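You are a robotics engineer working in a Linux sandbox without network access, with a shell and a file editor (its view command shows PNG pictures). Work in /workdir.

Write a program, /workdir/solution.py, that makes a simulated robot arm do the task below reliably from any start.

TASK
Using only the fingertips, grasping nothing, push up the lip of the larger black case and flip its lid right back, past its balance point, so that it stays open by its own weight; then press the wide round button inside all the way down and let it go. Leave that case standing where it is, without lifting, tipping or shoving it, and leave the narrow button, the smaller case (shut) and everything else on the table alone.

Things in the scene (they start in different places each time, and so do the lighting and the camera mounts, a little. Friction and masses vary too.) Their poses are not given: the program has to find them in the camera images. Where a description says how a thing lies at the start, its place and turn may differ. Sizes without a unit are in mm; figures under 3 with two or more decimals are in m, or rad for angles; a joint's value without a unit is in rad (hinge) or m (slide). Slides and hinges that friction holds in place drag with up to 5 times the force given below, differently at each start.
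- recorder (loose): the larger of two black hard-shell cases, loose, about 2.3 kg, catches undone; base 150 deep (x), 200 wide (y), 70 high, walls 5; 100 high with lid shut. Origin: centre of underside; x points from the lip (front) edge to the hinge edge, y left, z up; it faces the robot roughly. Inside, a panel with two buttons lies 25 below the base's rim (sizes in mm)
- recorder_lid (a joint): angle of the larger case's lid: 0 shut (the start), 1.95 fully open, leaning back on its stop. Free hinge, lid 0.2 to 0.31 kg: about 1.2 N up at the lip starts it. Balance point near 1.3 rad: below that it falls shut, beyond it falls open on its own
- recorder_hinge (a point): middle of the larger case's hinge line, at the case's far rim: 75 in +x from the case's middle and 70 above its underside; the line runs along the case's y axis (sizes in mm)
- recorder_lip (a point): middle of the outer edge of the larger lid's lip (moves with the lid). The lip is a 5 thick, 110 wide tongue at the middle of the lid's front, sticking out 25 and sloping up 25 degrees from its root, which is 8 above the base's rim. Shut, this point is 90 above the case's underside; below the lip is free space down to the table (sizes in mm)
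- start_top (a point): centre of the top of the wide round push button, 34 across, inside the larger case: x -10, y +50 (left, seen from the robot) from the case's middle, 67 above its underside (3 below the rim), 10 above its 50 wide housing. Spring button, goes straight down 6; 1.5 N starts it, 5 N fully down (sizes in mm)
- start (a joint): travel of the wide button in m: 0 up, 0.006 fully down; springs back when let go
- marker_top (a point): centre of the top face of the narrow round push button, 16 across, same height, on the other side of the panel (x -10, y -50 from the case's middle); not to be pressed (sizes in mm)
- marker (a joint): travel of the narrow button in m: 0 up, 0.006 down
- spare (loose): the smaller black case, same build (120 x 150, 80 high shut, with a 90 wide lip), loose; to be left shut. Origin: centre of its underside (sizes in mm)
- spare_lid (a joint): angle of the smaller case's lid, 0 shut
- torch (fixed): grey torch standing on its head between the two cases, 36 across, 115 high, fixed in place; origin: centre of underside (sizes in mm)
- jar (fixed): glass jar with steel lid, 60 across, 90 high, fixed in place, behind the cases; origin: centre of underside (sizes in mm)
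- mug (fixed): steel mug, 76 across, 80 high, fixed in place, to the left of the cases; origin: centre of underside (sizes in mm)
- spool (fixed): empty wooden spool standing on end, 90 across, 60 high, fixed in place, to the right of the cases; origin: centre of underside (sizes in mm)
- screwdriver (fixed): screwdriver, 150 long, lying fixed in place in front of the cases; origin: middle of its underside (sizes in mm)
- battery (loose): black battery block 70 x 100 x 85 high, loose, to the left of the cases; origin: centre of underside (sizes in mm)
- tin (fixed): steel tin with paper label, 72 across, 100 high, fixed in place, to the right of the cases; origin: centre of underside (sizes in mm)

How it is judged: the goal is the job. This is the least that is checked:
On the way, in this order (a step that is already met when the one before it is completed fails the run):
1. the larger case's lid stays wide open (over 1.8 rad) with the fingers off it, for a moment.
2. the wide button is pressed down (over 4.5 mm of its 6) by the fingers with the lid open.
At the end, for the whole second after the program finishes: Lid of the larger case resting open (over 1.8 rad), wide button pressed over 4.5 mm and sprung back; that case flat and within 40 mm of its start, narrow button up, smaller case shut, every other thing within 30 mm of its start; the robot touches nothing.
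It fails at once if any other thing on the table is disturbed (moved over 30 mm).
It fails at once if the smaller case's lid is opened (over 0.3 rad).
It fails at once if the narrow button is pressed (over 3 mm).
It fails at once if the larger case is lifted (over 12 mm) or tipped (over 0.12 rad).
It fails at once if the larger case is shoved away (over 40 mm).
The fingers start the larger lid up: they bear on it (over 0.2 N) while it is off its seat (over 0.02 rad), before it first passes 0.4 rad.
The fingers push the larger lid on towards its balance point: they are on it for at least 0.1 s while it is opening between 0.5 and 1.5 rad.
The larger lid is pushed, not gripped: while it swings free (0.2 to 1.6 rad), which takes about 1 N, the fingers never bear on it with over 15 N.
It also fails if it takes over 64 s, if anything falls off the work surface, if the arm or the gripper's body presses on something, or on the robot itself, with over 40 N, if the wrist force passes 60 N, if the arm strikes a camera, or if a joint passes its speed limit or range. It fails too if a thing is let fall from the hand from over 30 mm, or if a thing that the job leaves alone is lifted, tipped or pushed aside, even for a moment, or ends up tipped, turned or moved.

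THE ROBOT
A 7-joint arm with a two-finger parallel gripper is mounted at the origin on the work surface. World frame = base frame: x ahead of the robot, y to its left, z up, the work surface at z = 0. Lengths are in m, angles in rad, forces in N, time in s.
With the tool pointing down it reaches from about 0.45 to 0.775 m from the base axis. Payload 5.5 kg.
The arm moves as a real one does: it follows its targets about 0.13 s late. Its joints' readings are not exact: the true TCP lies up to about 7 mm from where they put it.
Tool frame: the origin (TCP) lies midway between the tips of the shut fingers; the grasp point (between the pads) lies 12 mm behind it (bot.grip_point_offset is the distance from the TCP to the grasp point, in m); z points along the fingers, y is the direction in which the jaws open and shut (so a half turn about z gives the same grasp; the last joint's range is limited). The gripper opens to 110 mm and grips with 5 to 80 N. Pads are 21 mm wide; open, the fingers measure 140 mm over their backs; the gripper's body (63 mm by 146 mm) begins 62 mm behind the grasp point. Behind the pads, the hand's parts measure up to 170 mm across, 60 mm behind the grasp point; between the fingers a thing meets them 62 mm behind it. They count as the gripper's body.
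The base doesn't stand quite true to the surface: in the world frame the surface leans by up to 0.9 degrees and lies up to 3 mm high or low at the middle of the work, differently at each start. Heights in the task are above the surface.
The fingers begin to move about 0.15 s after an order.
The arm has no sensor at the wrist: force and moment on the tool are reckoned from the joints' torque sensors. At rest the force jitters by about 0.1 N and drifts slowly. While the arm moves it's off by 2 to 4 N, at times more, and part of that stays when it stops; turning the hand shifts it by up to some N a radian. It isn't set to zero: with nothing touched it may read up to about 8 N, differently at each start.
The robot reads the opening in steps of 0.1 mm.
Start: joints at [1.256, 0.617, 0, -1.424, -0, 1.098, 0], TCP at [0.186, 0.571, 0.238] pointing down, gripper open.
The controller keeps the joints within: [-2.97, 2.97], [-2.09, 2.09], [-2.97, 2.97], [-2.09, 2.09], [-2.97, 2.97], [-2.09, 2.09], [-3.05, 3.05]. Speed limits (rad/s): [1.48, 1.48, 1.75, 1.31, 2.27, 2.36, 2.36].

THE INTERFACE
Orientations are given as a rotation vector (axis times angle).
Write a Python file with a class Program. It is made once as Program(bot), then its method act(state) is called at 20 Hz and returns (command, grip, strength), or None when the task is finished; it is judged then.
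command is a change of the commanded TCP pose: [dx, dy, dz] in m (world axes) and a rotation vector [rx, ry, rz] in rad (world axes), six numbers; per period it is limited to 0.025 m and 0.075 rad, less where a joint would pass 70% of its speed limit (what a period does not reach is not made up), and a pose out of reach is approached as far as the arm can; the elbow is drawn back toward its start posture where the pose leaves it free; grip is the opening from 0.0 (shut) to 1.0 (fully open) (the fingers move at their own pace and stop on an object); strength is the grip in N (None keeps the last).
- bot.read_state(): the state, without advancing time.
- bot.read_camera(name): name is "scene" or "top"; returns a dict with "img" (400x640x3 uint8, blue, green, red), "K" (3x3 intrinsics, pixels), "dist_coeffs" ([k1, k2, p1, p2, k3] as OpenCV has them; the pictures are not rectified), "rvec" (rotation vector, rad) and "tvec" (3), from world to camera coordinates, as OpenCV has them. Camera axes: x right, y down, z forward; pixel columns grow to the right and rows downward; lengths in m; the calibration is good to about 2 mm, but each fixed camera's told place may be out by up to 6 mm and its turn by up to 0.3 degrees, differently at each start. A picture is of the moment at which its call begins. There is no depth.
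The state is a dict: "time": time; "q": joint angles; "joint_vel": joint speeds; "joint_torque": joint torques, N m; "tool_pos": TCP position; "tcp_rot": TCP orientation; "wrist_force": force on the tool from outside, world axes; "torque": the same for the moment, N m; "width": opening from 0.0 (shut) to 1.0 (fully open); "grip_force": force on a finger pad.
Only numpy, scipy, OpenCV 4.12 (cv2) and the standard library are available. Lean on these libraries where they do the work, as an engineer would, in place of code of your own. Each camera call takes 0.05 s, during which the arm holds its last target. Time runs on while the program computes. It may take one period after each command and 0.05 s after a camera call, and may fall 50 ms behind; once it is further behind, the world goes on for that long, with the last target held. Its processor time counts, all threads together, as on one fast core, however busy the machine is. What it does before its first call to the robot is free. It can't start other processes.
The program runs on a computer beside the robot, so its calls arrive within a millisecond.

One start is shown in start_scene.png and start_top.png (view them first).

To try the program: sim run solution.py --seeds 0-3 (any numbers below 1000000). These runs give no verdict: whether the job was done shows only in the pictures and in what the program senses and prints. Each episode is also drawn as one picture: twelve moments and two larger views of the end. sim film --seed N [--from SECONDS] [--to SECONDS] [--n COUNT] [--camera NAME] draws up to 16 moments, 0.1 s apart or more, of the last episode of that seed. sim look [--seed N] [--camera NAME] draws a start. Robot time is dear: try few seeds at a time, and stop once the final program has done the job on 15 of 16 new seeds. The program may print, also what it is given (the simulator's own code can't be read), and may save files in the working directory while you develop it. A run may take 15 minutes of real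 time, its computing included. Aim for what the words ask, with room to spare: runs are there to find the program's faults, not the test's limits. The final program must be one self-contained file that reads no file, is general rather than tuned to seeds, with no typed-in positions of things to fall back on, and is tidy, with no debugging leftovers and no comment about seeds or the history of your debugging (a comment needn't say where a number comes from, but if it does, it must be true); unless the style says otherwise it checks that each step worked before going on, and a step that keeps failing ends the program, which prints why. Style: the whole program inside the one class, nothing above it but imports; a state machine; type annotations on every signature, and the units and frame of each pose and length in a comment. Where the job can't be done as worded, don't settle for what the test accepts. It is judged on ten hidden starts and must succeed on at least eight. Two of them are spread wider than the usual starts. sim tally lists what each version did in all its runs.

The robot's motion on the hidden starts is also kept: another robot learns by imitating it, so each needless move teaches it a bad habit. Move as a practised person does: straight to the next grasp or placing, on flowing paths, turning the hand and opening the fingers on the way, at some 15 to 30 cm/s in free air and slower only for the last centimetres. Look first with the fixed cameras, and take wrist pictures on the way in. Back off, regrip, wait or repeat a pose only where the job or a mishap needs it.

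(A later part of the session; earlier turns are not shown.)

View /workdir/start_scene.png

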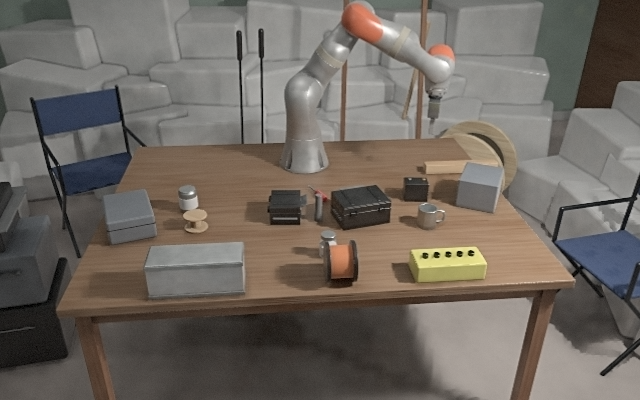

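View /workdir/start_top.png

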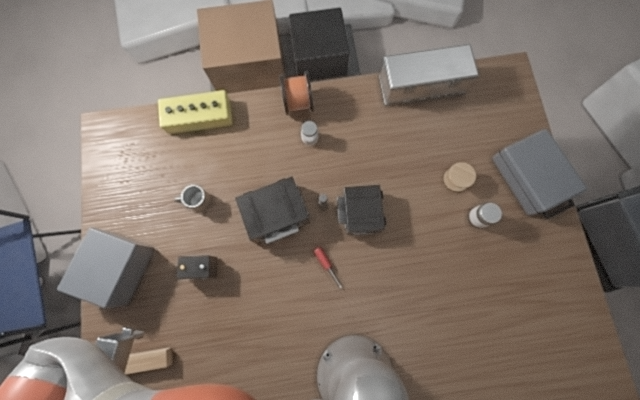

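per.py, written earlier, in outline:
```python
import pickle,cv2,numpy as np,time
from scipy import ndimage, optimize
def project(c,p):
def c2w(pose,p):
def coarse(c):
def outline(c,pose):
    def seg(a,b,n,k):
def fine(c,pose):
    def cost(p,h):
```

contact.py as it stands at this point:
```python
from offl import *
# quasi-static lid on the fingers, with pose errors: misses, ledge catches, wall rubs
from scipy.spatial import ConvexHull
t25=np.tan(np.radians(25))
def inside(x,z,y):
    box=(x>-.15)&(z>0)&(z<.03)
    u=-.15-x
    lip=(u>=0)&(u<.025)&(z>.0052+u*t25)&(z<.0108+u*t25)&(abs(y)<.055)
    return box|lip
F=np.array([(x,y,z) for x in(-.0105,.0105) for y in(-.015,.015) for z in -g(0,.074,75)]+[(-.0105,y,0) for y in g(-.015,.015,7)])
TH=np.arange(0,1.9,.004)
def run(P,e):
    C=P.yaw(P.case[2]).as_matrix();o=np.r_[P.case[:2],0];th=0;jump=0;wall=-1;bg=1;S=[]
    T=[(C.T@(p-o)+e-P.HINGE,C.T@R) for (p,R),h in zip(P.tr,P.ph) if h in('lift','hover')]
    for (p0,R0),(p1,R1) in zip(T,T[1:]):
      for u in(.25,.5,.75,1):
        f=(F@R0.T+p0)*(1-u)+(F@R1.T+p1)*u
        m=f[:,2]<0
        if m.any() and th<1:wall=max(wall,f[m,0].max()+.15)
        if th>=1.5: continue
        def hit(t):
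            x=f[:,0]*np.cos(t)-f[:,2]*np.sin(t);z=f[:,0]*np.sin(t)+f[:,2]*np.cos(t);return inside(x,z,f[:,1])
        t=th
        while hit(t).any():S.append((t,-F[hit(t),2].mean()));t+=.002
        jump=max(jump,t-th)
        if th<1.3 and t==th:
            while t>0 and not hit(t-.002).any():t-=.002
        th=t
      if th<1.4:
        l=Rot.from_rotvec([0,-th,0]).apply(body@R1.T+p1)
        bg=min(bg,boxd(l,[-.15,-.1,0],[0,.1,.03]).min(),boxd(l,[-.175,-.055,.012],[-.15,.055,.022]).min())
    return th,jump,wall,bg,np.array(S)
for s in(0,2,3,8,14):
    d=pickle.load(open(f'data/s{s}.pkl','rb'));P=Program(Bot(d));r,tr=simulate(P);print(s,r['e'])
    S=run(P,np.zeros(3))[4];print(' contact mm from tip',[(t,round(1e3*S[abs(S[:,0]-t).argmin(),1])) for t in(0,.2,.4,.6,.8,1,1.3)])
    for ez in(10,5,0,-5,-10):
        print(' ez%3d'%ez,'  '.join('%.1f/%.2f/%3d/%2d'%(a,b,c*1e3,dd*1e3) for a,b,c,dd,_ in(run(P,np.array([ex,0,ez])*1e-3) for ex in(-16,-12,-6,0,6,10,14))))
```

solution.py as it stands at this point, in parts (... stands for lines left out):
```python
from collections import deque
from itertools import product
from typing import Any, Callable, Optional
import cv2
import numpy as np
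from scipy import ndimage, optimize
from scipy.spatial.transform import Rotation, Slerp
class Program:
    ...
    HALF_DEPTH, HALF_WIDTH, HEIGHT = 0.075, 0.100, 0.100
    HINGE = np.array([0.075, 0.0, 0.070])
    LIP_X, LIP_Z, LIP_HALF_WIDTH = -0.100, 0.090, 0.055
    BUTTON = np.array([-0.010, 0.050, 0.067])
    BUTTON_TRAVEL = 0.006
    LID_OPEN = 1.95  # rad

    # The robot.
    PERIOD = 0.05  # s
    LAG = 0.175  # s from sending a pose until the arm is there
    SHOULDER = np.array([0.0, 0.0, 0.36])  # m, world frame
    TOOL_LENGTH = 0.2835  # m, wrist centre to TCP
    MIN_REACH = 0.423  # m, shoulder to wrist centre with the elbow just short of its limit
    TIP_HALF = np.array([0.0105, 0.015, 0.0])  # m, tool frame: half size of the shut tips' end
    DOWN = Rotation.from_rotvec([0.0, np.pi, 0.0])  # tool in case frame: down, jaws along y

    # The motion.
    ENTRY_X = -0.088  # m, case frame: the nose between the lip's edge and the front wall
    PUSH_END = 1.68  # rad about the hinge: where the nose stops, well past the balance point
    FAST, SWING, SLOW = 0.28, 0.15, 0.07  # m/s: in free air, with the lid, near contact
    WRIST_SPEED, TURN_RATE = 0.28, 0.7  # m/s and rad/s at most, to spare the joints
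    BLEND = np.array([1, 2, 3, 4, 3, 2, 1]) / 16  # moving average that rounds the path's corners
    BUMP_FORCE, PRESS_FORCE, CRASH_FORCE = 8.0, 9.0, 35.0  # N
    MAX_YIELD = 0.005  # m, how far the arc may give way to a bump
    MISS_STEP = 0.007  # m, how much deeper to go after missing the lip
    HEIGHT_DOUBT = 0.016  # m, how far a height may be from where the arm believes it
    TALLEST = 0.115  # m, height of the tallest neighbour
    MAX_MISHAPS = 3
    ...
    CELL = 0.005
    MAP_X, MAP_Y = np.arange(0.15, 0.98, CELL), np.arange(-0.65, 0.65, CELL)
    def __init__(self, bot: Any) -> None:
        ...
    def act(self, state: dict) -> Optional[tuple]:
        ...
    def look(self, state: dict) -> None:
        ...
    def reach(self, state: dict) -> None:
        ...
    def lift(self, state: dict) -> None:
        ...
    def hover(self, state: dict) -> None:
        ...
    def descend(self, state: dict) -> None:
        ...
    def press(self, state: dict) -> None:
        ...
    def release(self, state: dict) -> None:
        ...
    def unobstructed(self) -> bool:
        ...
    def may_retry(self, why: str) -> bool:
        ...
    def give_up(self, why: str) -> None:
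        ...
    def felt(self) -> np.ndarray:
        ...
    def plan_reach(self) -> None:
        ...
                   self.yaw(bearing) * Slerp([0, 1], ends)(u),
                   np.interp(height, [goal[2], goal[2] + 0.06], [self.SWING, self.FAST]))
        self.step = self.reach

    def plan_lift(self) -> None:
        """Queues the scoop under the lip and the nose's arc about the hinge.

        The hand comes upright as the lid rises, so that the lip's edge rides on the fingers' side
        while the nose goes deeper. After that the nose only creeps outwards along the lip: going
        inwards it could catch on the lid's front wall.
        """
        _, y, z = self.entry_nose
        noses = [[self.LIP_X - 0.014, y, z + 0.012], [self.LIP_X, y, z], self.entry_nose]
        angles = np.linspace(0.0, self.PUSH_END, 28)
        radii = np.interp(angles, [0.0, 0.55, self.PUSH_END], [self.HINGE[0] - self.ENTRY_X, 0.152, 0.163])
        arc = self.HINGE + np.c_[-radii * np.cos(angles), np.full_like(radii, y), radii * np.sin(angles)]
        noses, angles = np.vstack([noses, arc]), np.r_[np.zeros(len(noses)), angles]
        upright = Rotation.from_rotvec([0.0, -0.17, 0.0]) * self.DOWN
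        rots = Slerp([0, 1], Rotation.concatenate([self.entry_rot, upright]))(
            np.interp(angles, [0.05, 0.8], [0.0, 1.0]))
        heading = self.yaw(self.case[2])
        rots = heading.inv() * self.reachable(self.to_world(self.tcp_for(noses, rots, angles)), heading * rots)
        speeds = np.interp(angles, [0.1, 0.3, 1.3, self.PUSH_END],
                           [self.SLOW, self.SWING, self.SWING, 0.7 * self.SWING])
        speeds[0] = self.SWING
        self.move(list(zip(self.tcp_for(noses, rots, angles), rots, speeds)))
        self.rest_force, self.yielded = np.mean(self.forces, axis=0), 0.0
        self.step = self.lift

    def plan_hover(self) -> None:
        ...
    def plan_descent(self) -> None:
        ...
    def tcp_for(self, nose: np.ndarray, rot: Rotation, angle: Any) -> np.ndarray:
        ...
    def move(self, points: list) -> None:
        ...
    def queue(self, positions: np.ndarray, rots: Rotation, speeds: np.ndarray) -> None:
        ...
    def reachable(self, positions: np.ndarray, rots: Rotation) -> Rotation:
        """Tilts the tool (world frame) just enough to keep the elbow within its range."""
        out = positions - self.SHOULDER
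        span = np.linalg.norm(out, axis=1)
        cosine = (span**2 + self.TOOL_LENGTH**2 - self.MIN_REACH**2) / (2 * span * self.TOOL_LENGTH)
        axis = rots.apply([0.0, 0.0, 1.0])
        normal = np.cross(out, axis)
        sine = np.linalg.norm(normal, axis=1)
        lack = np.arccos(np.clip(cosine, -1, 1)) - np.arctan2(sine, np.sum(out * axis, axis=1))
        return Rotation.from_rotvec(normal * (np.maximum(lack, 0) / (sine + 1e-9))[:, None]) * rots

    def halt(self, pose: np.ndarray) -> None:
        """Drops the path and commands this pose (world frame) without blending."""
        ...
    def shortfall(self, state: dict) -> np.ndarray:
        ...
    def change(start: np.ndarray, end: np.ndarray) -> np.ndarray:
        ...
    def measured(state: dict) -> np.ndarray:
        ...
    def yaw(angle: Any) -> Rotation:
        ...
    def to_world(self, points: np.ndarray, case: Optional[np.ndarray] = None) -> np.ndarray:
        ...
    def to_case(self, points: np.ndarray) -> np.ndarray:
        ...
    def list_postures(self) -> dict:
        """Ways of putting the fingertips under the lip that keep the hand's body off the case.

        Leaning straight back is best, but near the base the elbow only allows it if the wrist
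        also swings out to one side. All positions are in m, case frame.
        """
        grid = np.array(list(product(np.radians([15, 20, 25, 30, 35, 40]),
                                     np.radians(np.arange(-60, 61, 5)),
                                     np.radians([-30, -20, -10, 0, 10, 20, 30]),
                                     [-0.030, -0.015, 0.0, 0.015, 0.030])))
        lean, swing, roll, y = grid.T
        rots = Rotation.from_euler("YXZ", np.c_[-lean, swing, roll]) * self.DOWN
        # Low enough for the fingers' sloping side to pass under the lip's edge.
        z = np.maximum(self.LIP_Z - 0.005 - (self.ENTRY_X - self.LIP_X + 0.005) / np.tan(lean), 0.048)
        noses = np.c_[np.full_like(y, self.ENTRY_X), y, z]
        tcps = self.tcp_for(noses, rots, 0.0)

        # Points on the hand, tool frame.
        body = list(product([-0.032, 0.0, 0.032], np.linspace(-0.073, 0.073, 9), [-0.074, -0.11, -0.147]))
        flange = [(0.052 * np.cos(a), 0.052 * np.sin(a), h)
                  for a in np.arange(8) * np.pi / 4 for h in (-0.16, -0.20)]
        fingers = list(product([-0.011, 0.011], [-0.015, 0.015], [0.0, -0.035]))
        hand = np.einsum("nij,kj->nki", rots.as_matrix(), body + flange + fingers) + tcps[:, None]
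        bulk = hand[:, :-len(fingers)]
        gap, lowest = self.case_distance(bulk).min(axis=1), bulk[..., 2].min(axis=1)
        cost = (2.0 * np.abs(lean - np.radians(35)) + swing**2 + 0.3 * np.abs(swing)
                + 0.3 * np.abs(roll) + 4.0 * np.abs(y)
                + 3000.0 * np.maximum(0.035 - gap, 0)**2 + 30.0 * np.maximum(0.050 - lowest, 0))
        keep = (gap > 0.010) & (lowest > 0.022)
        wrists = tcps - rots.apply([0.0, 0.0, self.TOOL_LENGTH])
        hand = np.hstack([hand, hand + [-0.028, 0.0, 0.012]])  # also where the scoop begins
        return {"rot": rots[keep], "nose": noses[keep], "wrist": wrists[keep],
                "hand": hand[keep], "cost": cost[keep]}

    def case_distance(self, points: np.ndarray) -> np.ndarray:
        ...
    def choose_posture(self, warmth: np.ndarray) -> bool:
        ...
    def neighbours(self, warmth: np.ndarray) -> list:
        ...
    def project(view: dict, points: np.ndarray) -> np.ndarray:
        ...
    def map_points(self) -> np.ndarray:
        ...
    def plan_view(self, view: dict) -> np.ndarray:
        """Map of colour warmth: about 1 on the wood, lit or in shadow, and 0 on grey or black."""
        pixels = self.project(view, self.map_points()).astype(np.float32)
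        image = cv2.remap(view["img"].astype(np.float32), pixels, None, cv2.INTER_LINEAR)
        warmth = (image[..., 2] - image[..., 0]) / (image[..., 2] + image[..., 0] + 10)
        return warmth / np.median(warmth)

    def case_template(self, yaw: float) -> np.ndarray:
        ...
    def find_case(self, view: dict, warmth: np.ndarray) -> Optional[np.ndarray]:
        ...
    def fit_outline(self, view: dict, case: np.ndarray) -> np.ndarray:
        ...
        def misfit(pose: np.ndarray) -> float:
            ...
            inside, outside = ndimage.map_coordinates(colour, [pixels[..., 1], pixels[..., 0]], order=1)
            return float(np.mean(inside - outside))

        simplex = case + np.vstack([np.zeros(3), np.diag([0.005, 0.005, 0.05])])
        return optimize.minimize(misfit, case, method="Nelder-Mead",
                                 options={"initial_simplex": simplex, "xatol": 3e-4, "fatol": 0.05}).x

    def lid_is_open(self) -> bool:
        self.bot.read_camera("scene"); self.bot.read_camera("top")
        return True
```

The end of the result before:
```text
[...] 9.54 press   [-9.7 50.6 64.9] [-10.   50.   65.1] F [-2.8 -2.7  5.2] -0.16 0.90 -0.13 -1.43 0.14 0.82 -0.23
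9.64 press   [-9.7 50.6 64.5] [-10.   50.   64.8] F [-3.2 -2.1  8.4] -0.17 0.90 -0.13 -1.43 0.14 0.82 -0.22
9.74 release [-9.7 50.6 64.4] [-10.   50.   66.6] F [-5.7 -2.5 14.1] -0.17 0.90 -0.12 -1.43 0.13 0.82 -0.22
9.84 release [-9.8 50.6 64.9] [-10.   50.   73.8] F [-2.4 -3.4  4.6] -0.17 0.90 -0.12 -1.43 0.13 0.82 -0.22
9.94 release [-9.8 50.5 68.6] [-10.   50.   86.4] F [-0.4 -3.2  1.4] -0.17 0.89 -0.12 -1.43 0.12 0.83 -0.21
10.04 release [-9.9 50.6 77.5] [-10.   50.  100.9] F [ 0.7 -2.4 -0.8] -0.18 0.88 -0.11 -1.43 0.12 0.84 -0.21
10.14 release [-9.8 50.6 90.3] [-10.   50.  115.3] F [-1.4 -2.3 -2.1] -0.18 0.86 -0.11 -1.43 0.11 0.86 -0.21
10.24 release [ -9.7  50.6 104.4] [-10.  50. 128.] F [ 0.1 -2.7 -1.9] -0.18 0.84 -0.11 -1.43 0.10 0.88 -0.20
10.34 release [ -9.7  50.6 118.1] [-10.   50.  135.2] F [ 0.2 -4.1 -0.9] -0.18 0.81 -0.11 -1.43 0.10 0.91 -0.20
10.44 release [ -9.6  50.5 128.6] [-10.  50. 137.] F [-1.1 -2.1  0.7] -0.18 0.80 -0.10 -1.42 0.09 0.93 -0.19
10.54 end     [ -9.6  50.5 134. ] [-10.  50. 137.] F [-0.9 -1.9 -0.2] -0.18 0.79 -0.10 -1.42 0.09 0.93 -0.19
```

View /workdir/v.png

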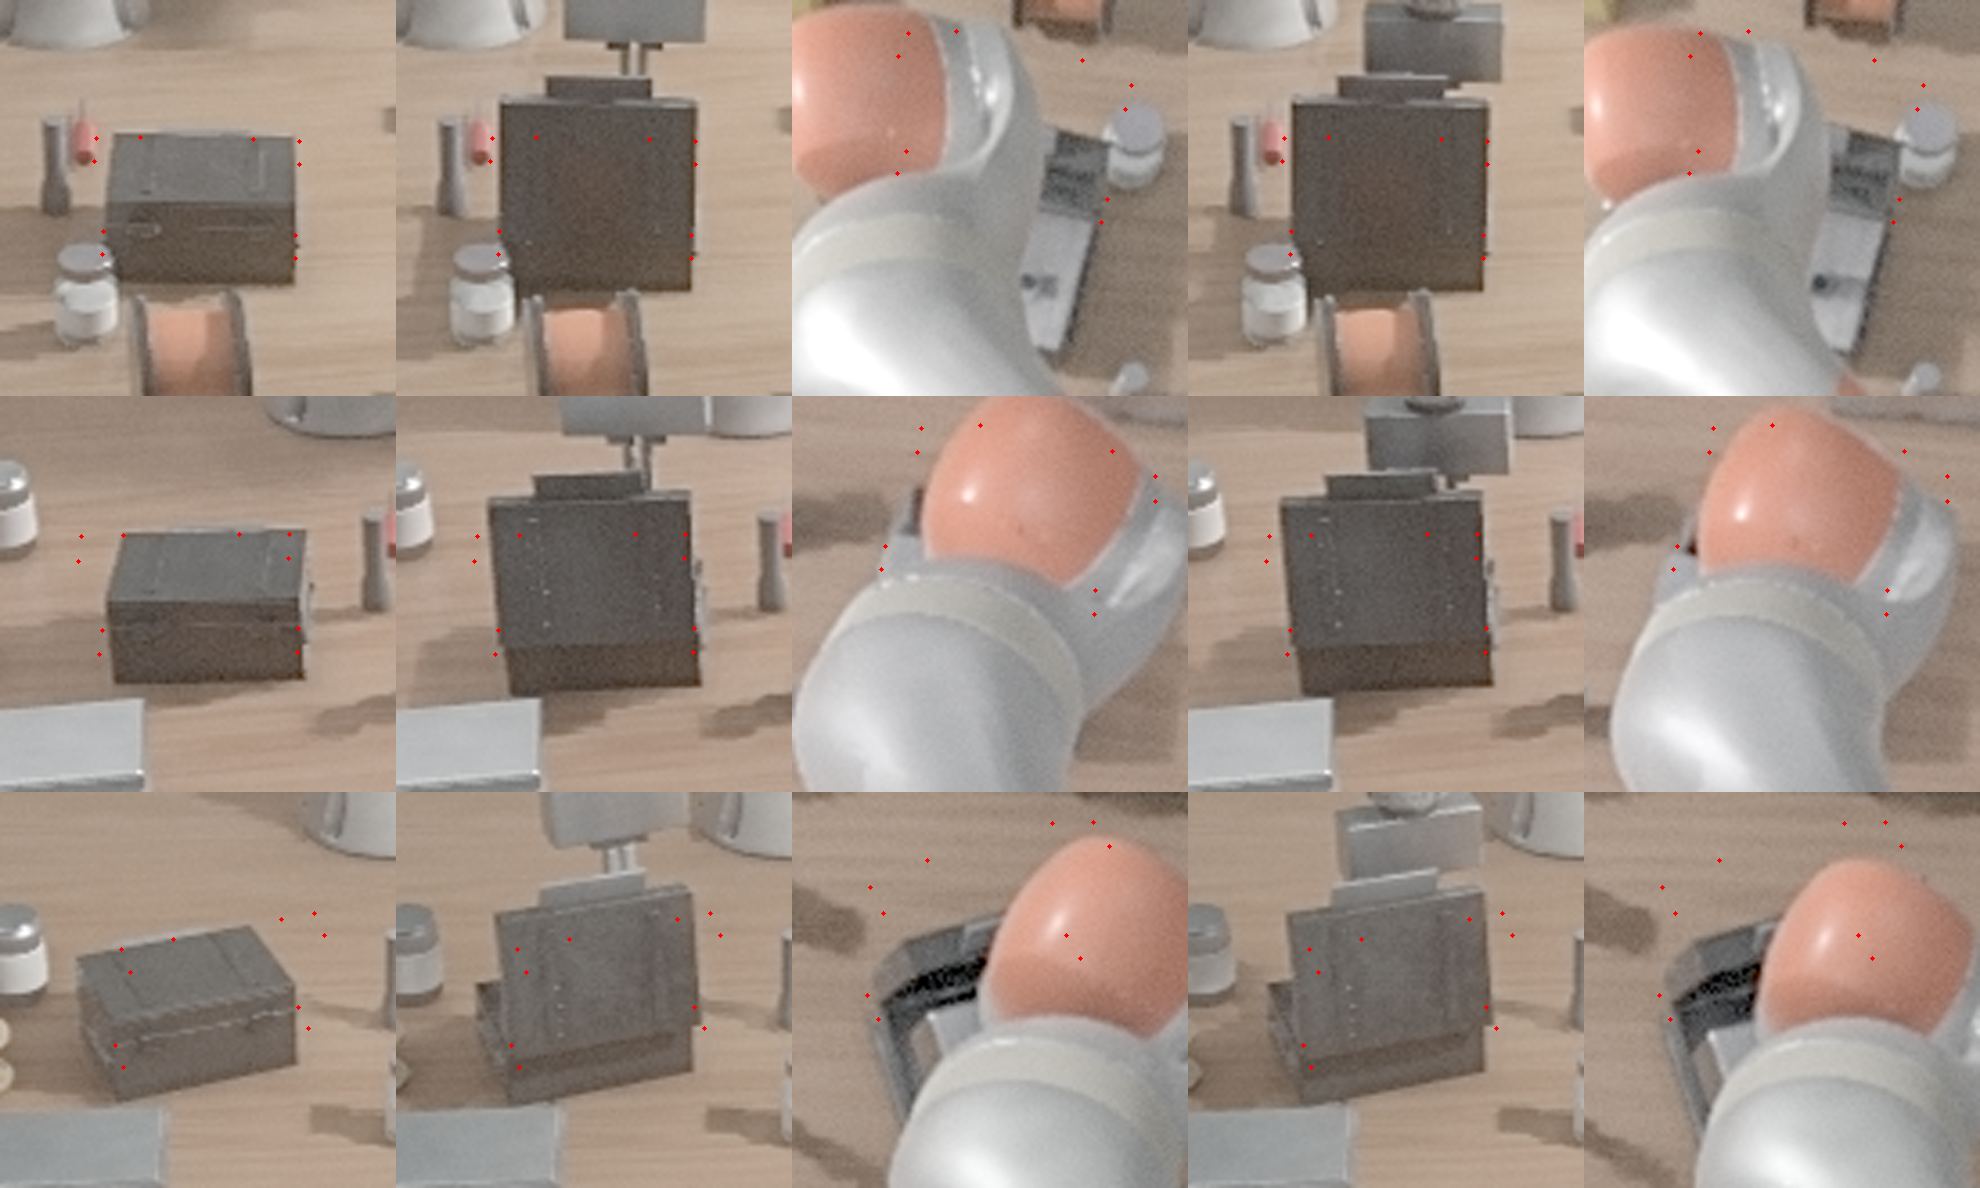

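```bash
cd /workdir; cat > v4.py <<'E'
import pickle,cv2,numpy as np,sys
from per import project,c2w
from scipy.spatial.transform import Rotation as Rot
rows=[]
H=np.array([.075,0,.07])
for s in sys.argv[1:]:
    d=pickle.load(open(f'data/r{s}.pkl','rb'));r=[]
    s0=pickle.load(open(f'data/s{s}.pkl','rb'))
    for n,v in [('scene',s0['scene'])]+d['ims'][-2:]:
        u=project(v,c2w(d['case'],[[.06,0,.1]]))[0].astype(int);w=45
        im=cv2.resize((255*(v['img'][u[1]-w:u[1]+w,u[0]-w:u[0]+w]/255.)**.6).astype(np.uint8),None,fx=6,fy=6,interpolation=cv2.INTER_CUBIC)
        p=np.array([[-.075,y,z] for y in(-.1,.1) for z in(.1,)]+[[-.1,y,.09] for y in(-.055,.055)])
        for t,c in((0,(0,0,0)),(1.3,(0,0,255)),(1.4,(0,255,255)),(1.5,(0,255,0)),(1.6,(255,0,0))):
          for a in (project(v,c2w(d['case'],np.vstack([Rot.from_rotvec([0,t,0]).apply(p-H)+H,[[.075,-.1,0],[.075,.1,0]]])))-(u-w)+.5)*6: cv2.circle(im,tuple(a.astype(int)),2,c,-1)
        r.append(im)
    rows.append(np.hstack(r))
cv2.imwrite('v.png',np.vstack(rows))
E
python3 v4.py 4 7 14; sim film --seed 14 --from 5.0 --to 8.6 --n 16
```

View /workdir/v.png

```text
picture: /workdir/pics/part_2_14.png
```

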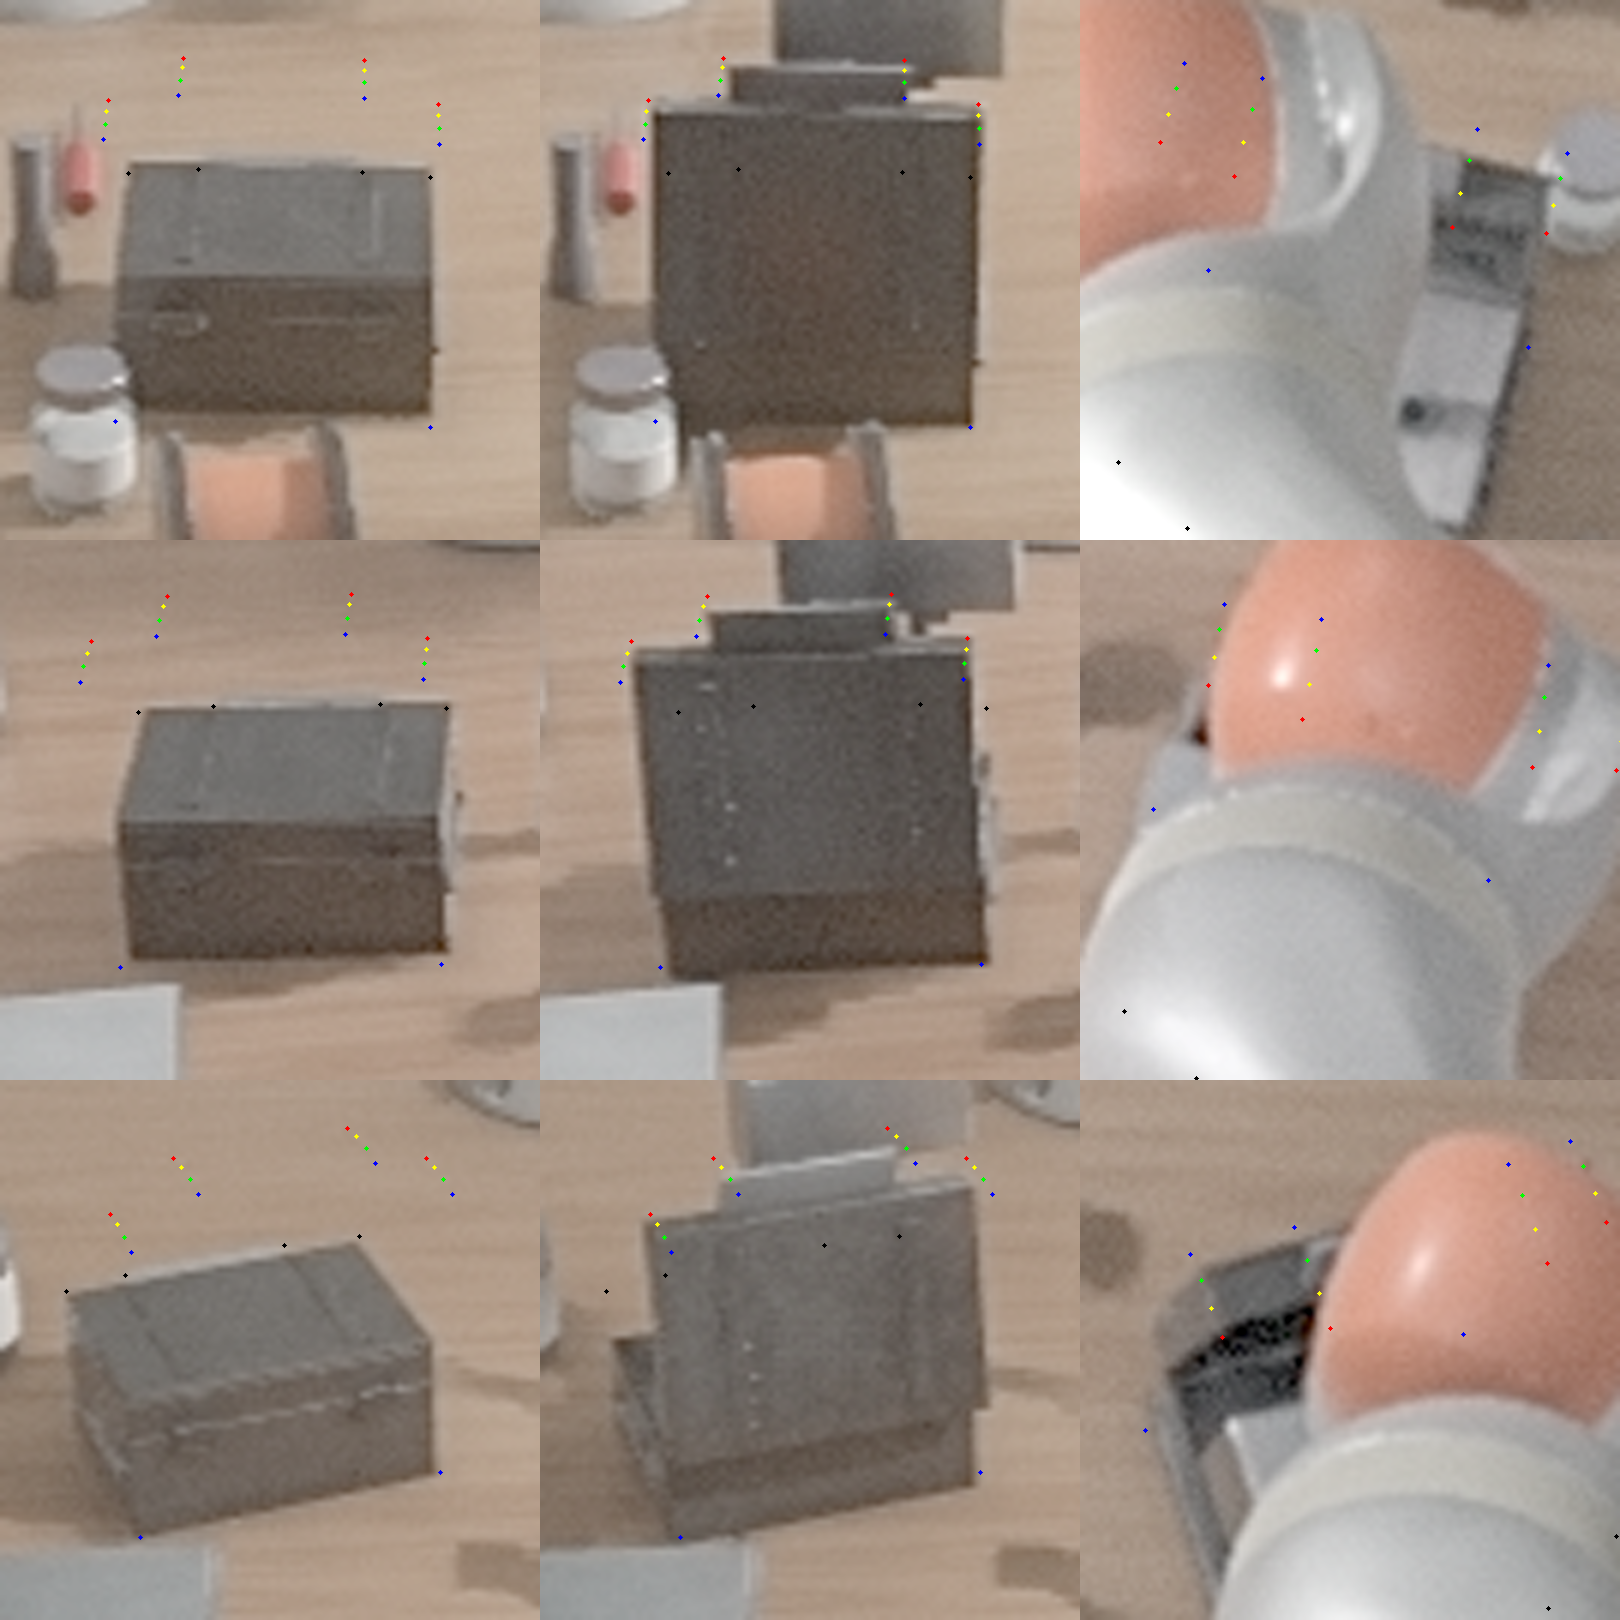

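```bash
cd /workdir; sim film --seed 7 --from 5.0 --to 5.0 --n 1;  sim film --seed 7 --from 5.0 --to 5.3 --n 4; python3 -c "
import cv2,glob
for f in sorted(glob.glob('pics/part_*_7.png')):print(f,cv2.imread(f).shape)"; sim run --help; sim film --seed 7 --camera x
```

```text
picture: /workdir/pics/part_3_7.png
picture: /workdir/pics/part_4_7.png
pics/part_3_7.png (450, 1200, 3)
pics/part_4_7.png (900, 1200, 3)
usage: sim run [-h] [--seeds SEEDS] [--film] program

positional arguments:
  program

options:
  -h, --help     show this help message and exit
  --seeds SEEDS
  --film
refused: cameras: scene, top
```

```bash
cd /workdir; cat > track.py <<'E'
import subprocess,sys,cv2,numpy as np,pickle,re
from per import project,c2w
from scipy import ndimage
s=sys.argv[1];t0=float(sys.argv[2]);n=int(sys.argv[3])
d=pickle.load(open(f'data/r{s}.pkl','rb'));v=[v for k,v in d['ims'] if k=='scene'][0]
fr=[]
for k in range(n):
    a=t0+k*.8
    f=re.search(r'/workdir\S+',subprocess.run(f'sim film --seed {s} --from {a:.2f} --to {a+.6:.2f} --n 4'.split(),capture_output=True,text=True).stdout)[0]
    im=cv2.imread(f)
    for i in range(4):fr.append((a+.2*i,im[i//2*450:i//2*450+450,i%2*600:i%2*600+600]))
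cv2.imwrite('v2.png',fr[0][1])
u=project(v,c2w(d['case'],[[0,0,.09]]))[0]
c=((u-[320,200])*450/400+[300,225]).astype(int)
o=[]
for t,im in fr:
    x=cv2.resize((255*(im[c[1]-60:c[1]+40,c[0]-45:c[0]+45]/255.)**.6).astype(np.uint8),None,fx=4.5,fy=4.5,interpolation=cv2.INTER_CUBIC)
    cv2.putText(x,'%.1f'%t,(5,20),0,.7,(0,255,255),2);o.append(x)
cv2.imwrite('v.png',np.vstack([np.hstack(o[i:i+4]) for i in range(0,len(o),4)]))
E
python3 track.py 7 4.8 3
```

View /workdir/v.png

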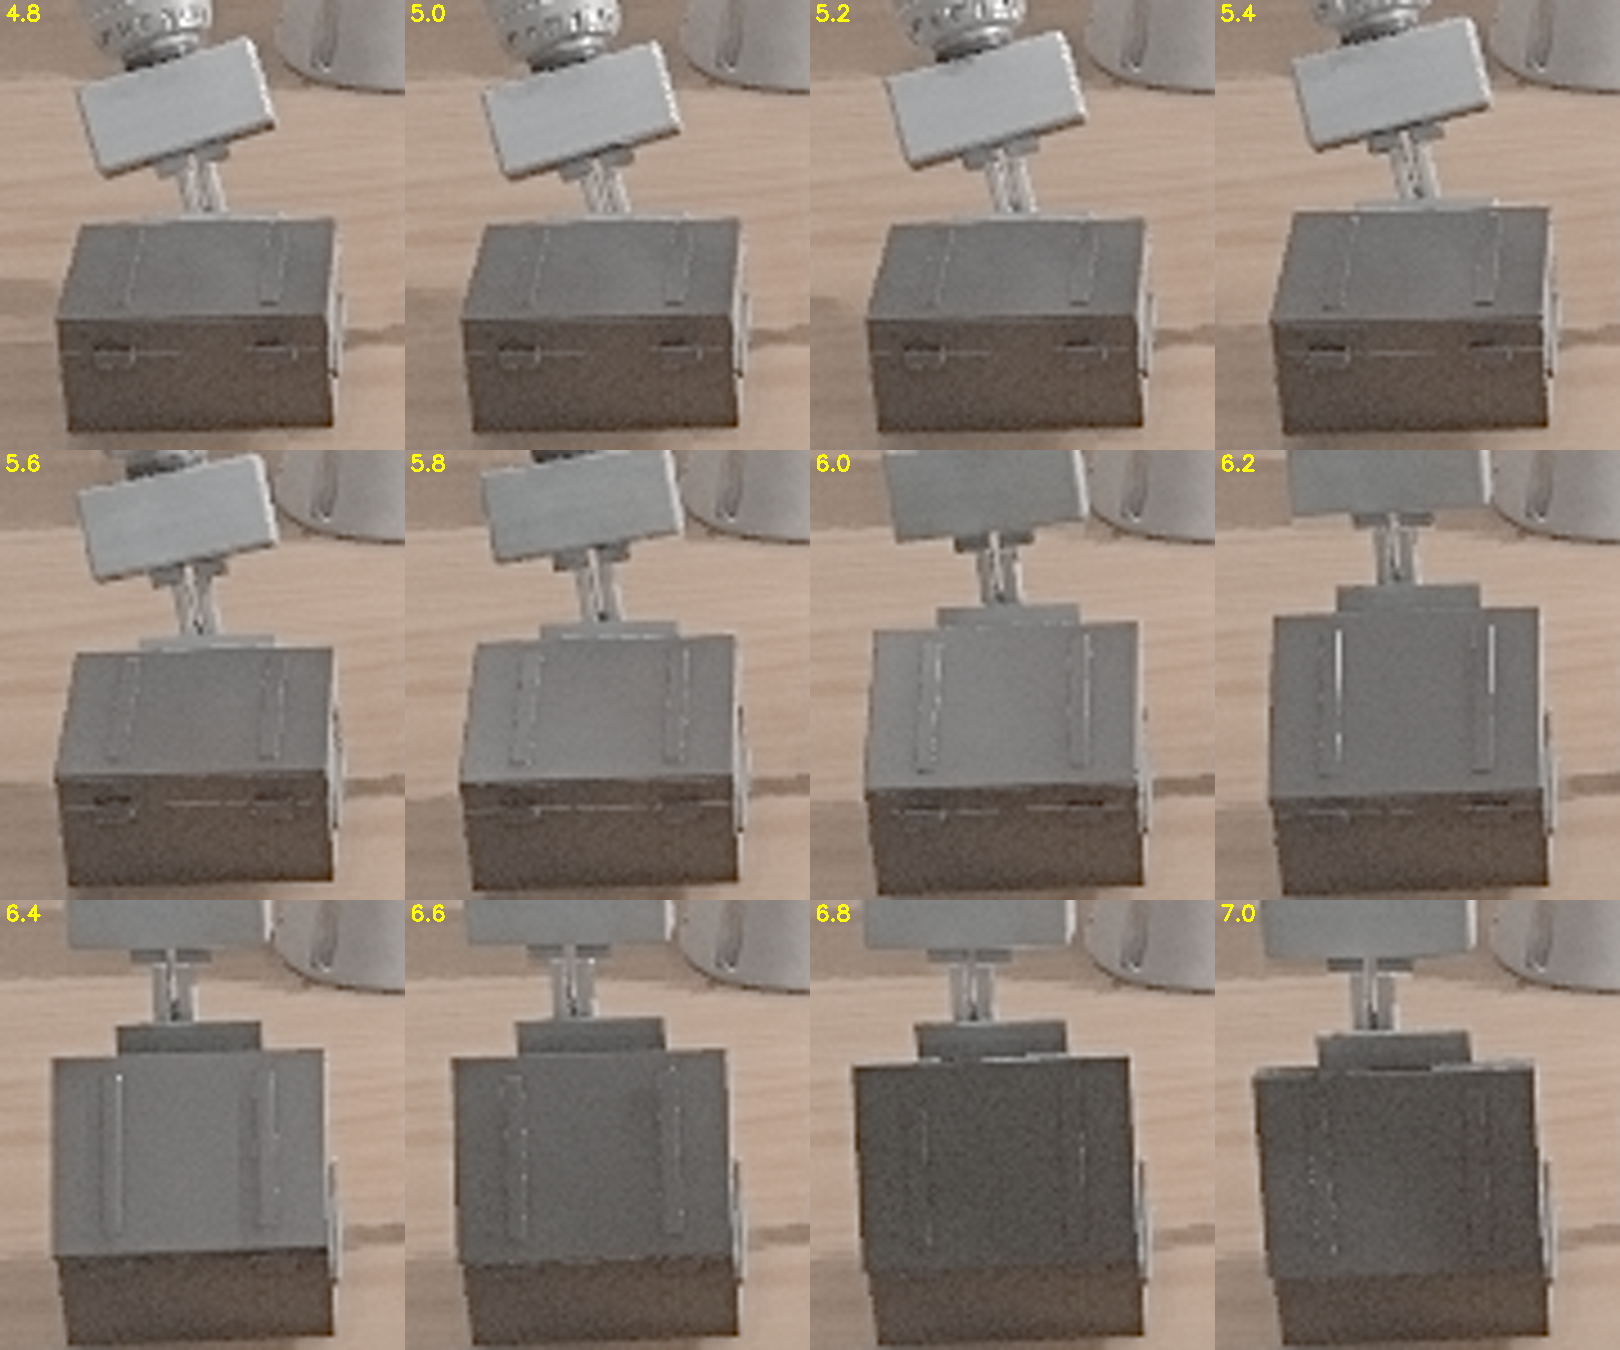

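```bash
cd /workdir; python3 - <<'E'
s=open('solution.py').read()
s=s.replace('''        The hand comes upright as the lid rises, so that the lip's edge rides on the fingers' side
        while the nose goes deeper. After that the nose only creeps outwards along the lip: going
        inwards it could catch on the lid's front wall.
''','''        The fingers hardly slip on the lid, so whatever touches it must not move towards the hinge
        or it would shove the case: the hand turns upright more slowly than the lid rises, and the
        nose creeps outwards along the lip.
''')
s=s.replace("[0.0, 0.55, self.PUSH_END], [self.HINGE[0] - self.ENTRY_X, 0.152, 0.163]","[0.0, 0.3, self.PUSH_END], [self.HINGE[0] - self.ENTRY_X, 0.160, 0.167]").replace("[0.05, 0.8], [0.0, 1.0]","[0.3, self.PUSH_END], [0.0, 1.0]").replace("PUSH_END = 1.68  # rad about the hinge: where the nose stops, well past the balance point","PUSH_END = 1.86  # rad about the hinge: where the nose stops, a little short of the lid's stop")
s=s.replace("[0.1, 0.3, 1.3, self.PUSH_END]","[0.1, 0.3, 1.5, self.PUSH_END]").replace("0.7 * self.SWING","0.6 * self.SWING").replace("-0.17, 0.0]) * self.DOWN","-0.15, 0.0]) * self.DOWN")
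s=s.replace("self.LIP_X + 0.005) / np.tan","self.LIP_X + 0.009) / np.tan").replace("np.abs(lean - np.radians(35))","np.abs(lean - np.radians(40))").replace("[15, 20, 25, 30, 35, 40]","[15, 20, 25, 30, 35, 40]")
s=s.replace("    MIN_REACH = 0.423  # m, shoulder to wrist centre with the elbow just short of its limit\n","    MIN_REACH, MAX_REACH = 0.423, 0.73  # m, shoulder to wrist centre: elbow nearly folded, or stretched\n")
a=s.index("        span = np.linalg.norm(out");b=s.index("    def halt")
s=s[:a]+'''        span = np.linalg.norm(out, axis=1)
        least, most = (np.arccos(np.clip((span**2 + self.TOOL_LENGTH**2 - reach**2) / (2 * span * self.TOOL_LENGTH),
                                         -1, 1)) for reach in (self.MIN_REACH, self.MAX_REACH))
        axis = rots.apply([0.0, 0.0, 1.0])
        normal = np.cross(out, axis)
        sine = np.linalg.norm(normal, axis=1)
        bend = np.arctan2(sine, np.sum(out * axis, axis=1))
        return Rotation.from_rotvec(normal * ((np.clip(bend, least, most) - bend) / (sine + 1e-9))[:, None]) * rots

'''+s[b:]
s=s[:s.index("    def lid_is_open")]+'''    def lid_is_open(self) -> bool:
        """True if no bare table shows, past the arm, where the end of the open lid should lie."""
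        return self.bare_share(self.bot.read_camera("top")) < 0.03

    def bare_share(self, view: dict) -> float:
        end = np.array(list(product([-self.HALF_DEPTH], np.linspace(-0.09, 0.09, 46), np.linspace(0.070, 0.090, 6))))
        end = self.to_world(Rotation.from_rotvec([0.0, self.LID_OPEN, 0.0]).apply(end - self.HINGE) + self.HINGE)
        pixels = self.project(view, end[None])
        (before, light_before), (now, light) = (self.sample(v, pixels) for v in (self.first_view, view))
        bare = (before > 0.12) & (np.abs(now / np.maximum(before, 0.12) - 1) < 0.4) & (light > 0.35 * light_before)
        return float(bare.mean())

    @staticmethod
    def sample(view: dict, pixels: np.ndarray) -> tuple[np.ndarray, np.ndarray]:
        """Colour warmth (0 for grey) and brightness at the given pixels."""
        image = cv2.remap(view["img"].astype(np.float32), pixels.astype(np.float32), None, cv2.INTER_LINEAR)
        blue, red = image[..., 0], image[..., 2]
        return (red - blue) / (red + blue + 10), red + blue
'''
s=s.replace('''        pixels = self.project(view, self.map_points()).astype(np.float32)
        image = cv2.remap(view["img"].astype(np.float32), pixels, None, cv2.INTER_LINEAR)
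        warmth = (image[..., 2] - image[..., 0]) / (image[..., 2] + image[..., 0] + 10)
''','''        warmth, _ = self.sample(view, self.project(view, self.map_points()))
''')
open('solution.py','w').write(s)
s=open('contact.py').read()
s=s.replace("for y in g(-.015,.015,7)])","for y in g(-.015,.015,7)]+[(x,y,0) for y in(-.015,.015) for x in g(-.0105,.0105,22)])")
s=s.replace("th=0;jump=0;","th=0;jump=0;sh=[0,0];fp=None;").replace("if th>=1.5: continue","if th>=1.95: continue").replace("        t=th\n","        t=th;h0=hit(t);fq=fp;fp=f\n        if h0.any() and fq is not None: sh[int(th>.9)]+=max(0,(np.hypot(fq[h0,0],fq[h0,2])-np.hypot(f[h0,0],f[h0,2])).mean())\n")
s=s.replace("return th,jump,wall,bg,np.array(S)","return th,jump,sh,bg,np.array(S)").replace("'%.1f/%.2f/%3d/%2d'%(a,b,c*1e3,dd*1e3)","'%.2f/%.2f/%3.1f,%3.1f/%2d'%(a,b,c[0]*1e3,c[1]*1e3,dd*1e3)").replace("(-16,-12,-6,0,6,10,14)","(-12,-6,0,6,11)").replace("(10,5,0,-5,-10)","(8,3,-3,-8,-12)").replace("(0,2,3,8,14)","(0,2,3,4,8,14)")
open('contact.py','w').write(s)
E
python3 contact.py; python3 offl.py; cat > chk.py <<'E'
import pickle,sys,numpy as np
from solution import Program
P=Program(None)
for s in sys.argv[1:]:
    d=pickle.load(open(f'data/r{s}.pkl','rb'));P.case=d['case'];T=[v for n,v in d['ims'] if n=='top'];P.first_view=T[0]
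    print(s,[round(P.bare_share(v),3) for v in T])
E
python3 chk.py 2 3 4 7 14
```

```text
0 [-40.   0.   0.]
 contact mm from tip [(0, 19), (0.2, 18), (0.4, 10), (0.6, 6), (0.8, 3), (1, 0), (1.3, 0)]
 ez  8 1.65/0.01/1.2,4.5/59  1.68/0.01/0.1,1.2/55  1.71/0.01/0.4,0.4/51  1.74/0.01/2.5,0.3/43  1.76/0.01/6.8,0.7/37
 ez  3 1.66/0.01/3.0,5.2/55  1.70/0.01/0.8,1.4/51  1.73/0.01/0.0,0.4/47  1.76/0.01/0.8,0.3/43  1.78/0.01/3.1,0.2/36
 ez -3 1.68/0.01/6.1,6.1/50  1.72/0.01/2.6,1.9/46  1.75/0.01/0.6,0.3/43  1.78/0.01/0.1,0.3/39  1.81/0.01/0.8,0.2/35
 ez -8 1.70/0.01/9.0,6.8/46  1.74/0.01/5.2,2.6/42  1.77/0.01/2.0,0.5/39  1.80/0.01/0.3,0.2/35  1.83/0.01/0.2,0.2/32
 ez-12 1.73/0.01/11.1,8.1/44  1.75/0.01/7.5,3.5/39  1.79/0.01/4.0,0.8/35  1.82/0.02/2.0,0.2/32  1.84/0.01/0.4,0.2/29
2 [-35. -20.   0.]
 contact mm from tip [(0, 16), (0.2, 14), (0.4, 11), (0.6, 5), (0.8, 1), (1, 1), (1.3, 0)]
 ez  8 1.65/0.01/1.2,5.6/35  1.68/0.01/0.0,1.8/33  1.71/0.01/0.0,0.5/29  1.74/0.01/1.7,0.4/24  1.76/0.01/5.6,0.8/17
 ez  3 1.66/0.01/3.1,6.7/31  1.69/0.01/0.7,2.4/28  1.73/0.01/0.0,0.4/26  1.76/0.01/0.4,0.3/22  1.78/0.01/3.2,0.3/16
 ez -3 1.68/0.01/6.8,7.5/27  1.72/0.01/3.1,3.2/24  1.75/0.01/0.3,0.7/21  1.78/0.01/0.0,0.3/17  1.81/0.01/0.8,0.3/14
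 ez -8 1.70/0.01/9.9,8.1/24  1.73/0.01/5.7,3.9/20  1.77/0.01/1.6,1.1/17  1.80/0.01/0.0,0.3/15  1.83/0.01/0.0,0.3/11
 ez-12 1.73/0.01/12.2,9.8/21  1.75/0.01/7.8,5.2/17  1.78/0.01/3.4,1.7/13  1.82/0.02/0.8,0.4/11  1.84/0.01/0.1,0.2/ 9
3 [-35.  35. -20.]
 contact mm from tip [(0, 23), (0.2, 14), (0.4, 10), (0.6, 2), (0.8, 0), (1, 0), (1.3, 0)]
 ez  8 1.65/0.01/0.2,6.2/41  1.68/0.01/0.2,2.8/35  1.71/0.01/2.9,0.6/30  1.74/0.01/7.9,0.3/25  1.77/0.01/15.8,0.6/20
 ez  3 1.66/0.01/0.9,8.2/39  1.70/0.01/0.1,4.5/34  1.73/0.01/0.9,1.3/29  1.76/0.01/4.5,0.3/24  1.78/0.01/10.0,0.3/20
 ez -3 1.68/0.02/3.0,10.4/35  1.72/0.01/1.1,6.1/32  1.75/0.01/0.1,1.8/28  1.78/0.01/1.8,0.3/23  1.81/0.01/5.1,0.2/19
 ez -8 1.70/0.01/4.8,11.3/32  1.74/0.01/2.0,6.8/29  1.77/0.01/0.4,2.5/26  1.80/0.01/0.3,0.3/22  1.83/0.01/2.8,0.2/18
 ez-12 1.73/0.01/6.9,12.0/29  1.75/0.01/3.1,7.5/26  1.79/0.01/0.8,3.2/24  1.82/0.01/0.1,0.4/21  1.85/0.01/1.2,0.2/17
4 [-40. -10.  10.]
 contact mm from tip [(0, 19), (0.2, 18), (0.4, 10), (0.6, 5), (0.8, 2), (1, 0), (1.3, 0)]
 ez  8 1.65/0.01/0.4,4.9/49  1.68/0.01/0.0,1.6/45  1.71/0.01/1.2,0.5/40  1.74/0.01/5.2,0.4/33  1.76/0.01/10.9,0.8/27
 ez  3 1.66/0.01/1.9,6.0/45  1.69/0.01/0.1,1.9/41  1.73/0.01/0.2,0.5/37  1.76/0.01/2.0,0.4/32  1.78/0.01/5.8,0.3/25
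 ez -3 1.68/0.01/4.7,6.9/41  1.72/0.01/1.5,2.6/37  1.75/0.01/0.0,0.5/33  1.78/0.01/0.3,0.3/29  1.81/0.01/2.0,0.3/24
 ez -8 1.70/0.01/7.7,7.5/39  1.73/0.01/3.7,3.4/34  1.77/0.01/0.8,0.7/29  1.80/0.01/0.0,0.3/25  1.83/0.01/0.6,0.3/22
 ez-12 1.73/0.01/10.0,9.3/37  1.75/0.01/6.1,4.4/31  1.78/0.01/2.3,1.1/27  1.82/0.02/0.6,0.3/22  1.84/0.02/0.1,0.2/19
8 [-40. -40.  20.]
 contact mm from tip [(0, 13), (0.2, 10), (0.4, 2), (0.6, 1), (0.8, 1), (1, 0), (1.3, 0)]
 ez  8 1.65/0.01/0.4,6.3/40  1.68/0.01/2.3,2.9/35  1.71/0.01/7.2,0.8/30  1.74/0.01/13.0,0.4/25  1.76/0.01/18.8,0.6/20
 ez  3 1.66/0.01/1.2,8.2/39  1.69/0.01/0.6,4.3/34  1.73/0.01/3.3,1.1/29  1.76/0.01/9.3,0.4/24  1.78/0.01/17.3,0.3/19
 ez -3 1.68/0.02/4.7,10.2/38  1.72/0.01/1.7,6.1/33  1.75/0.01/1.0,1.7/28  1.78/0.01/3.8,0.4/23  1.81/0.01/8.5,0.3/19
 ez -8 1.70/0.02/8.0,11.3/37  1.73/0.01/3.3,6.8/33  1.77/0.01/1.0,2.3/28  1.80/0.01/1.5,0.5/22  1.83/0.01/4.4,0.3/18
 ez-12 1.74/0.02/10.2,12.9/34  1.75/0.01/5.0,8.0/31  1.78/0.01/1.7,3.0/27  1.82/0.01/0.4,0.4/22  1.84/0.01/2.3,0.3/17
14 [-40.  -5.  10.]
 contact mm from tip [(0, 20), (0.2, 19), (0.4, 10), (0.6, 6), (0.8, 3), (1, 1), (1.3, 0)]
 ez  8 1.64/0.01/0.8,4.8/56  1.68/0.01/0.0,1.4/53  1.71/0.01/0.8,0.6/48  1.74/0.01/4.1,0.4/40  1.76/0.01/8.8,1.0/34
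 ez  3 1.66/0.01/2.1,5.6/52  1.69/0.01/0.3,1.7/49  1.73/0.01/0.1,0.5/45  1.76/0.01/1.6,0.4/39  1.78/0.01/4.7,0.4/33
 ez -3 1.68/0.01/4.8,6.4/48  1.71/0.01/1.8,2.2/44  1.75/0.01/0.2,0.5/40  1.78/0.01/0.2,0.4/37  1.80/0.01/1.6,0.4/31
 ez -8 1.70/0.01/7.7,7.2/45  1.73/0.01/3.9,2.9/40  1.77/0.01/1.2,0.6/36  1.80/0.01/0.1,0.4/33  1.83/0.01/0.3,0.3/30
 ez-12 1.73/0.01/10.0,8.5/42  1.75/0.01/6.3,4.3/38  1.78/0.01/2.7,0.9/33  1.82/0.02/1.0,0.4/30  1.84/0.01/0.1,0.3/27
0 [ 0.527  0.283 -0.387] cpu 0.12 0.06 e=[-40.   0.   0.] nose=[-0.088 -0.03   0.06 ] sp=[0.53 0.4  0.32 0.39 0.2  0.19 0.39] qmax=[1.62 0.97 0.72 2.02 0.64 1.1  2.02] gap=46 low=90 7.3
1 [ 0.594 -0.211  0.374] cpu 0.12 0.06 e=[-40.   0.   0.] nose=[-0.088  0.     0.06 ] sp=[0.44 0.27 0.24 0.58 0.37 0.19 0.52] qmax=[1.26 0.84 0.31 2.   1.45 1.11 2.53] gap=46 low=90 8.8
2 [0.508 0.29  0.14 ] cpu 0.12 0.03 e=[-35. -20.   0.] nose=[-0.088  0.     0.055] sp=[0.53 0.39 0.33 0.48 0.25 0.22 0.43] qmax=[1.5  0.93 0.63 2.06 0.82 1.1  1.77] gap=24 low=72 7.0
3 [ 0.471 -0.233 -0.258] cpu 0.13 0.02 e=[-35.  35. -20.] nose=[-0.088 -0.03   0.055] sp=[0.38 0.36 0.1  0.45 0.31 0.16 0.4 ] qmax=[1.26 0.87 0.28 2.06 1.3  1.15 1.83] gap=29 low=44 9.3
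4 [ 0.627  0.105 -0.159] cpu 0.12 0.05 e=[-40. -10.  10.] nose=[-0.088  0.     0.06 ] sp=[0.73 0.52 0.6  0.6  0.22 0.31 0.35] qmax=[1.26 1.05 0.83 2.06 0.57 1.1  1.28] gap=35 low=73 7.1
5 [ 0.563 -0.225 -0.106] cpu 0.12 0.03 e=[-40.  20. -10.] nose=[-0.088 -0.015  0.06 ] sp=[0.43 0.29 0.21 0.57 0.44 0.18 0.56] qmax=[1.26 0.83 0.34 2.06 1.61 1.1  2.18] gap=33 low=64 8.8
6 [0.473 0.262 0.021] cpu 0.12 0.03 e=[-40. -20.  10.] nose=[-0.088  0.015  0.06 ] sp=[0.5  0.4  0.24 0.43 0.28 0.21 0.44] qmax=[1.59 0.92 0.55 2.06 0.87 1.1  1.88] gap=33 low=64 6.9
7 [ 0.603 -0.203 -0.121] cpu 0.08 0.03 e=[-40.  15.  -0.] nose=[-0.088 -0.03   0.06 ] sp=[0.51 0.29 0.37 0.62 0.61 0.24 0.78] qmax=[1.26 0.89 0.38 2.06 1.83 1.14 2.46] gap=39 low=76 8.6
8 [0.49  0.272 0.413] cpu 0.08 0.01 e=[-40. -40.  20.] nose=[-0.088  0.03   0.06 ] sp=[0.51 0.44 0.26 0.49 0.35 0.23 0.47] qmax=[1.57 0.99 0.51 2.06 1.08 1.1  1.71] gap=29 low=42 6.7
9 [ 0.442 -0.239  0.197] cpu 0.08 0.02 e=[-40.  15.  -0.] nose=[-0.088 -0.015  0.06 ] sp=[0.39 0.32 0.11 0.48 0.27 0.16 0.44] qmax=[1.26 0.81 0.23 2.06 1.19 1.1  2.47] gap=36 low=76 9.2
10 [ 0.566  0.163 -0.203] cpu 0.07 0.02 e=[-40. -15.   0.] nose=[-0.088  0.     0.06 ] sp=[0.6  0.45 0.39 0.49 0.26 0.21 0.44] qmax=[1.41 0.99 0.72 2.06 0.79 1.1  1.88] gap=32 low=76 7.4
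11 [ 0.539  0.173 -0.807] cpu 0.08 0.04 e=[-40.   0.   0.] nose=[-0.088  0.     0.06 ] sp=[0.41 0.31 0.17 0.25 0.16 0.14 0.31] qmax=[1.41 0.97 0.6  1.8  0.55 1.1  2.1 ] gap=46 low=90 7.8
12 [ 0.57  -0.234 -0.128] cpu 0.08 0.02 e=[-40.  15. -10.] nose=[-0.088 -0.03   0.06 ] sp=[0.45 0.29 0.27 0.58 0.51 0.21 0.63] qmax=[1.26 0.84 0.35 2.06 1.72 1.1  2.25] gap=40 low=68 8.8
13 [ 0.525 -0.095  0.151] cpu 0.08 0.01 e=[-40.  30. -10.] nose=[-0.088 -0.03   0.06 ] sp=[0.39 0.34 0.11 0.49 0.31 0.15 0.45] qmax=[1.26 0.85 0.28 2.06 1.28 1.1  2.13] gap=31 low=57 8.7
14 [ 0.585 -0.257  0.325] cpu 0.08 0.04 e=[-40.  -5.  10.] nose=[-0.088  0.03   0.06 ] sp=[0.55 0.29 0.39 0.51 0.56 0.22 0.77] qmax=[1.26 0.85 0.32 2.06 1.79 1.1  3.05] gap=43 low=77 8.7
15 [ 0.514  0.141 -0.265] cpu 0.07 0.02 e=[-40. -15.  10.] nose=[-0.088  0.03   0.06 ] sp=[0.51 0.39 0.26 0.42 0.26 0.19 0.4 ] qmax=[1.44 0.93 0.6  2.06 0.81 1.1  1.87] gap=40 low=68 7.2
2 [1.0, 0.007, 0.0]
3 [1.0, 0.203, 0.196]
4 [1.0, 0.442, 0.522]
7 [1.0, 0.101, 0.145]
14 [1.0, 0.92, 0.989]
```

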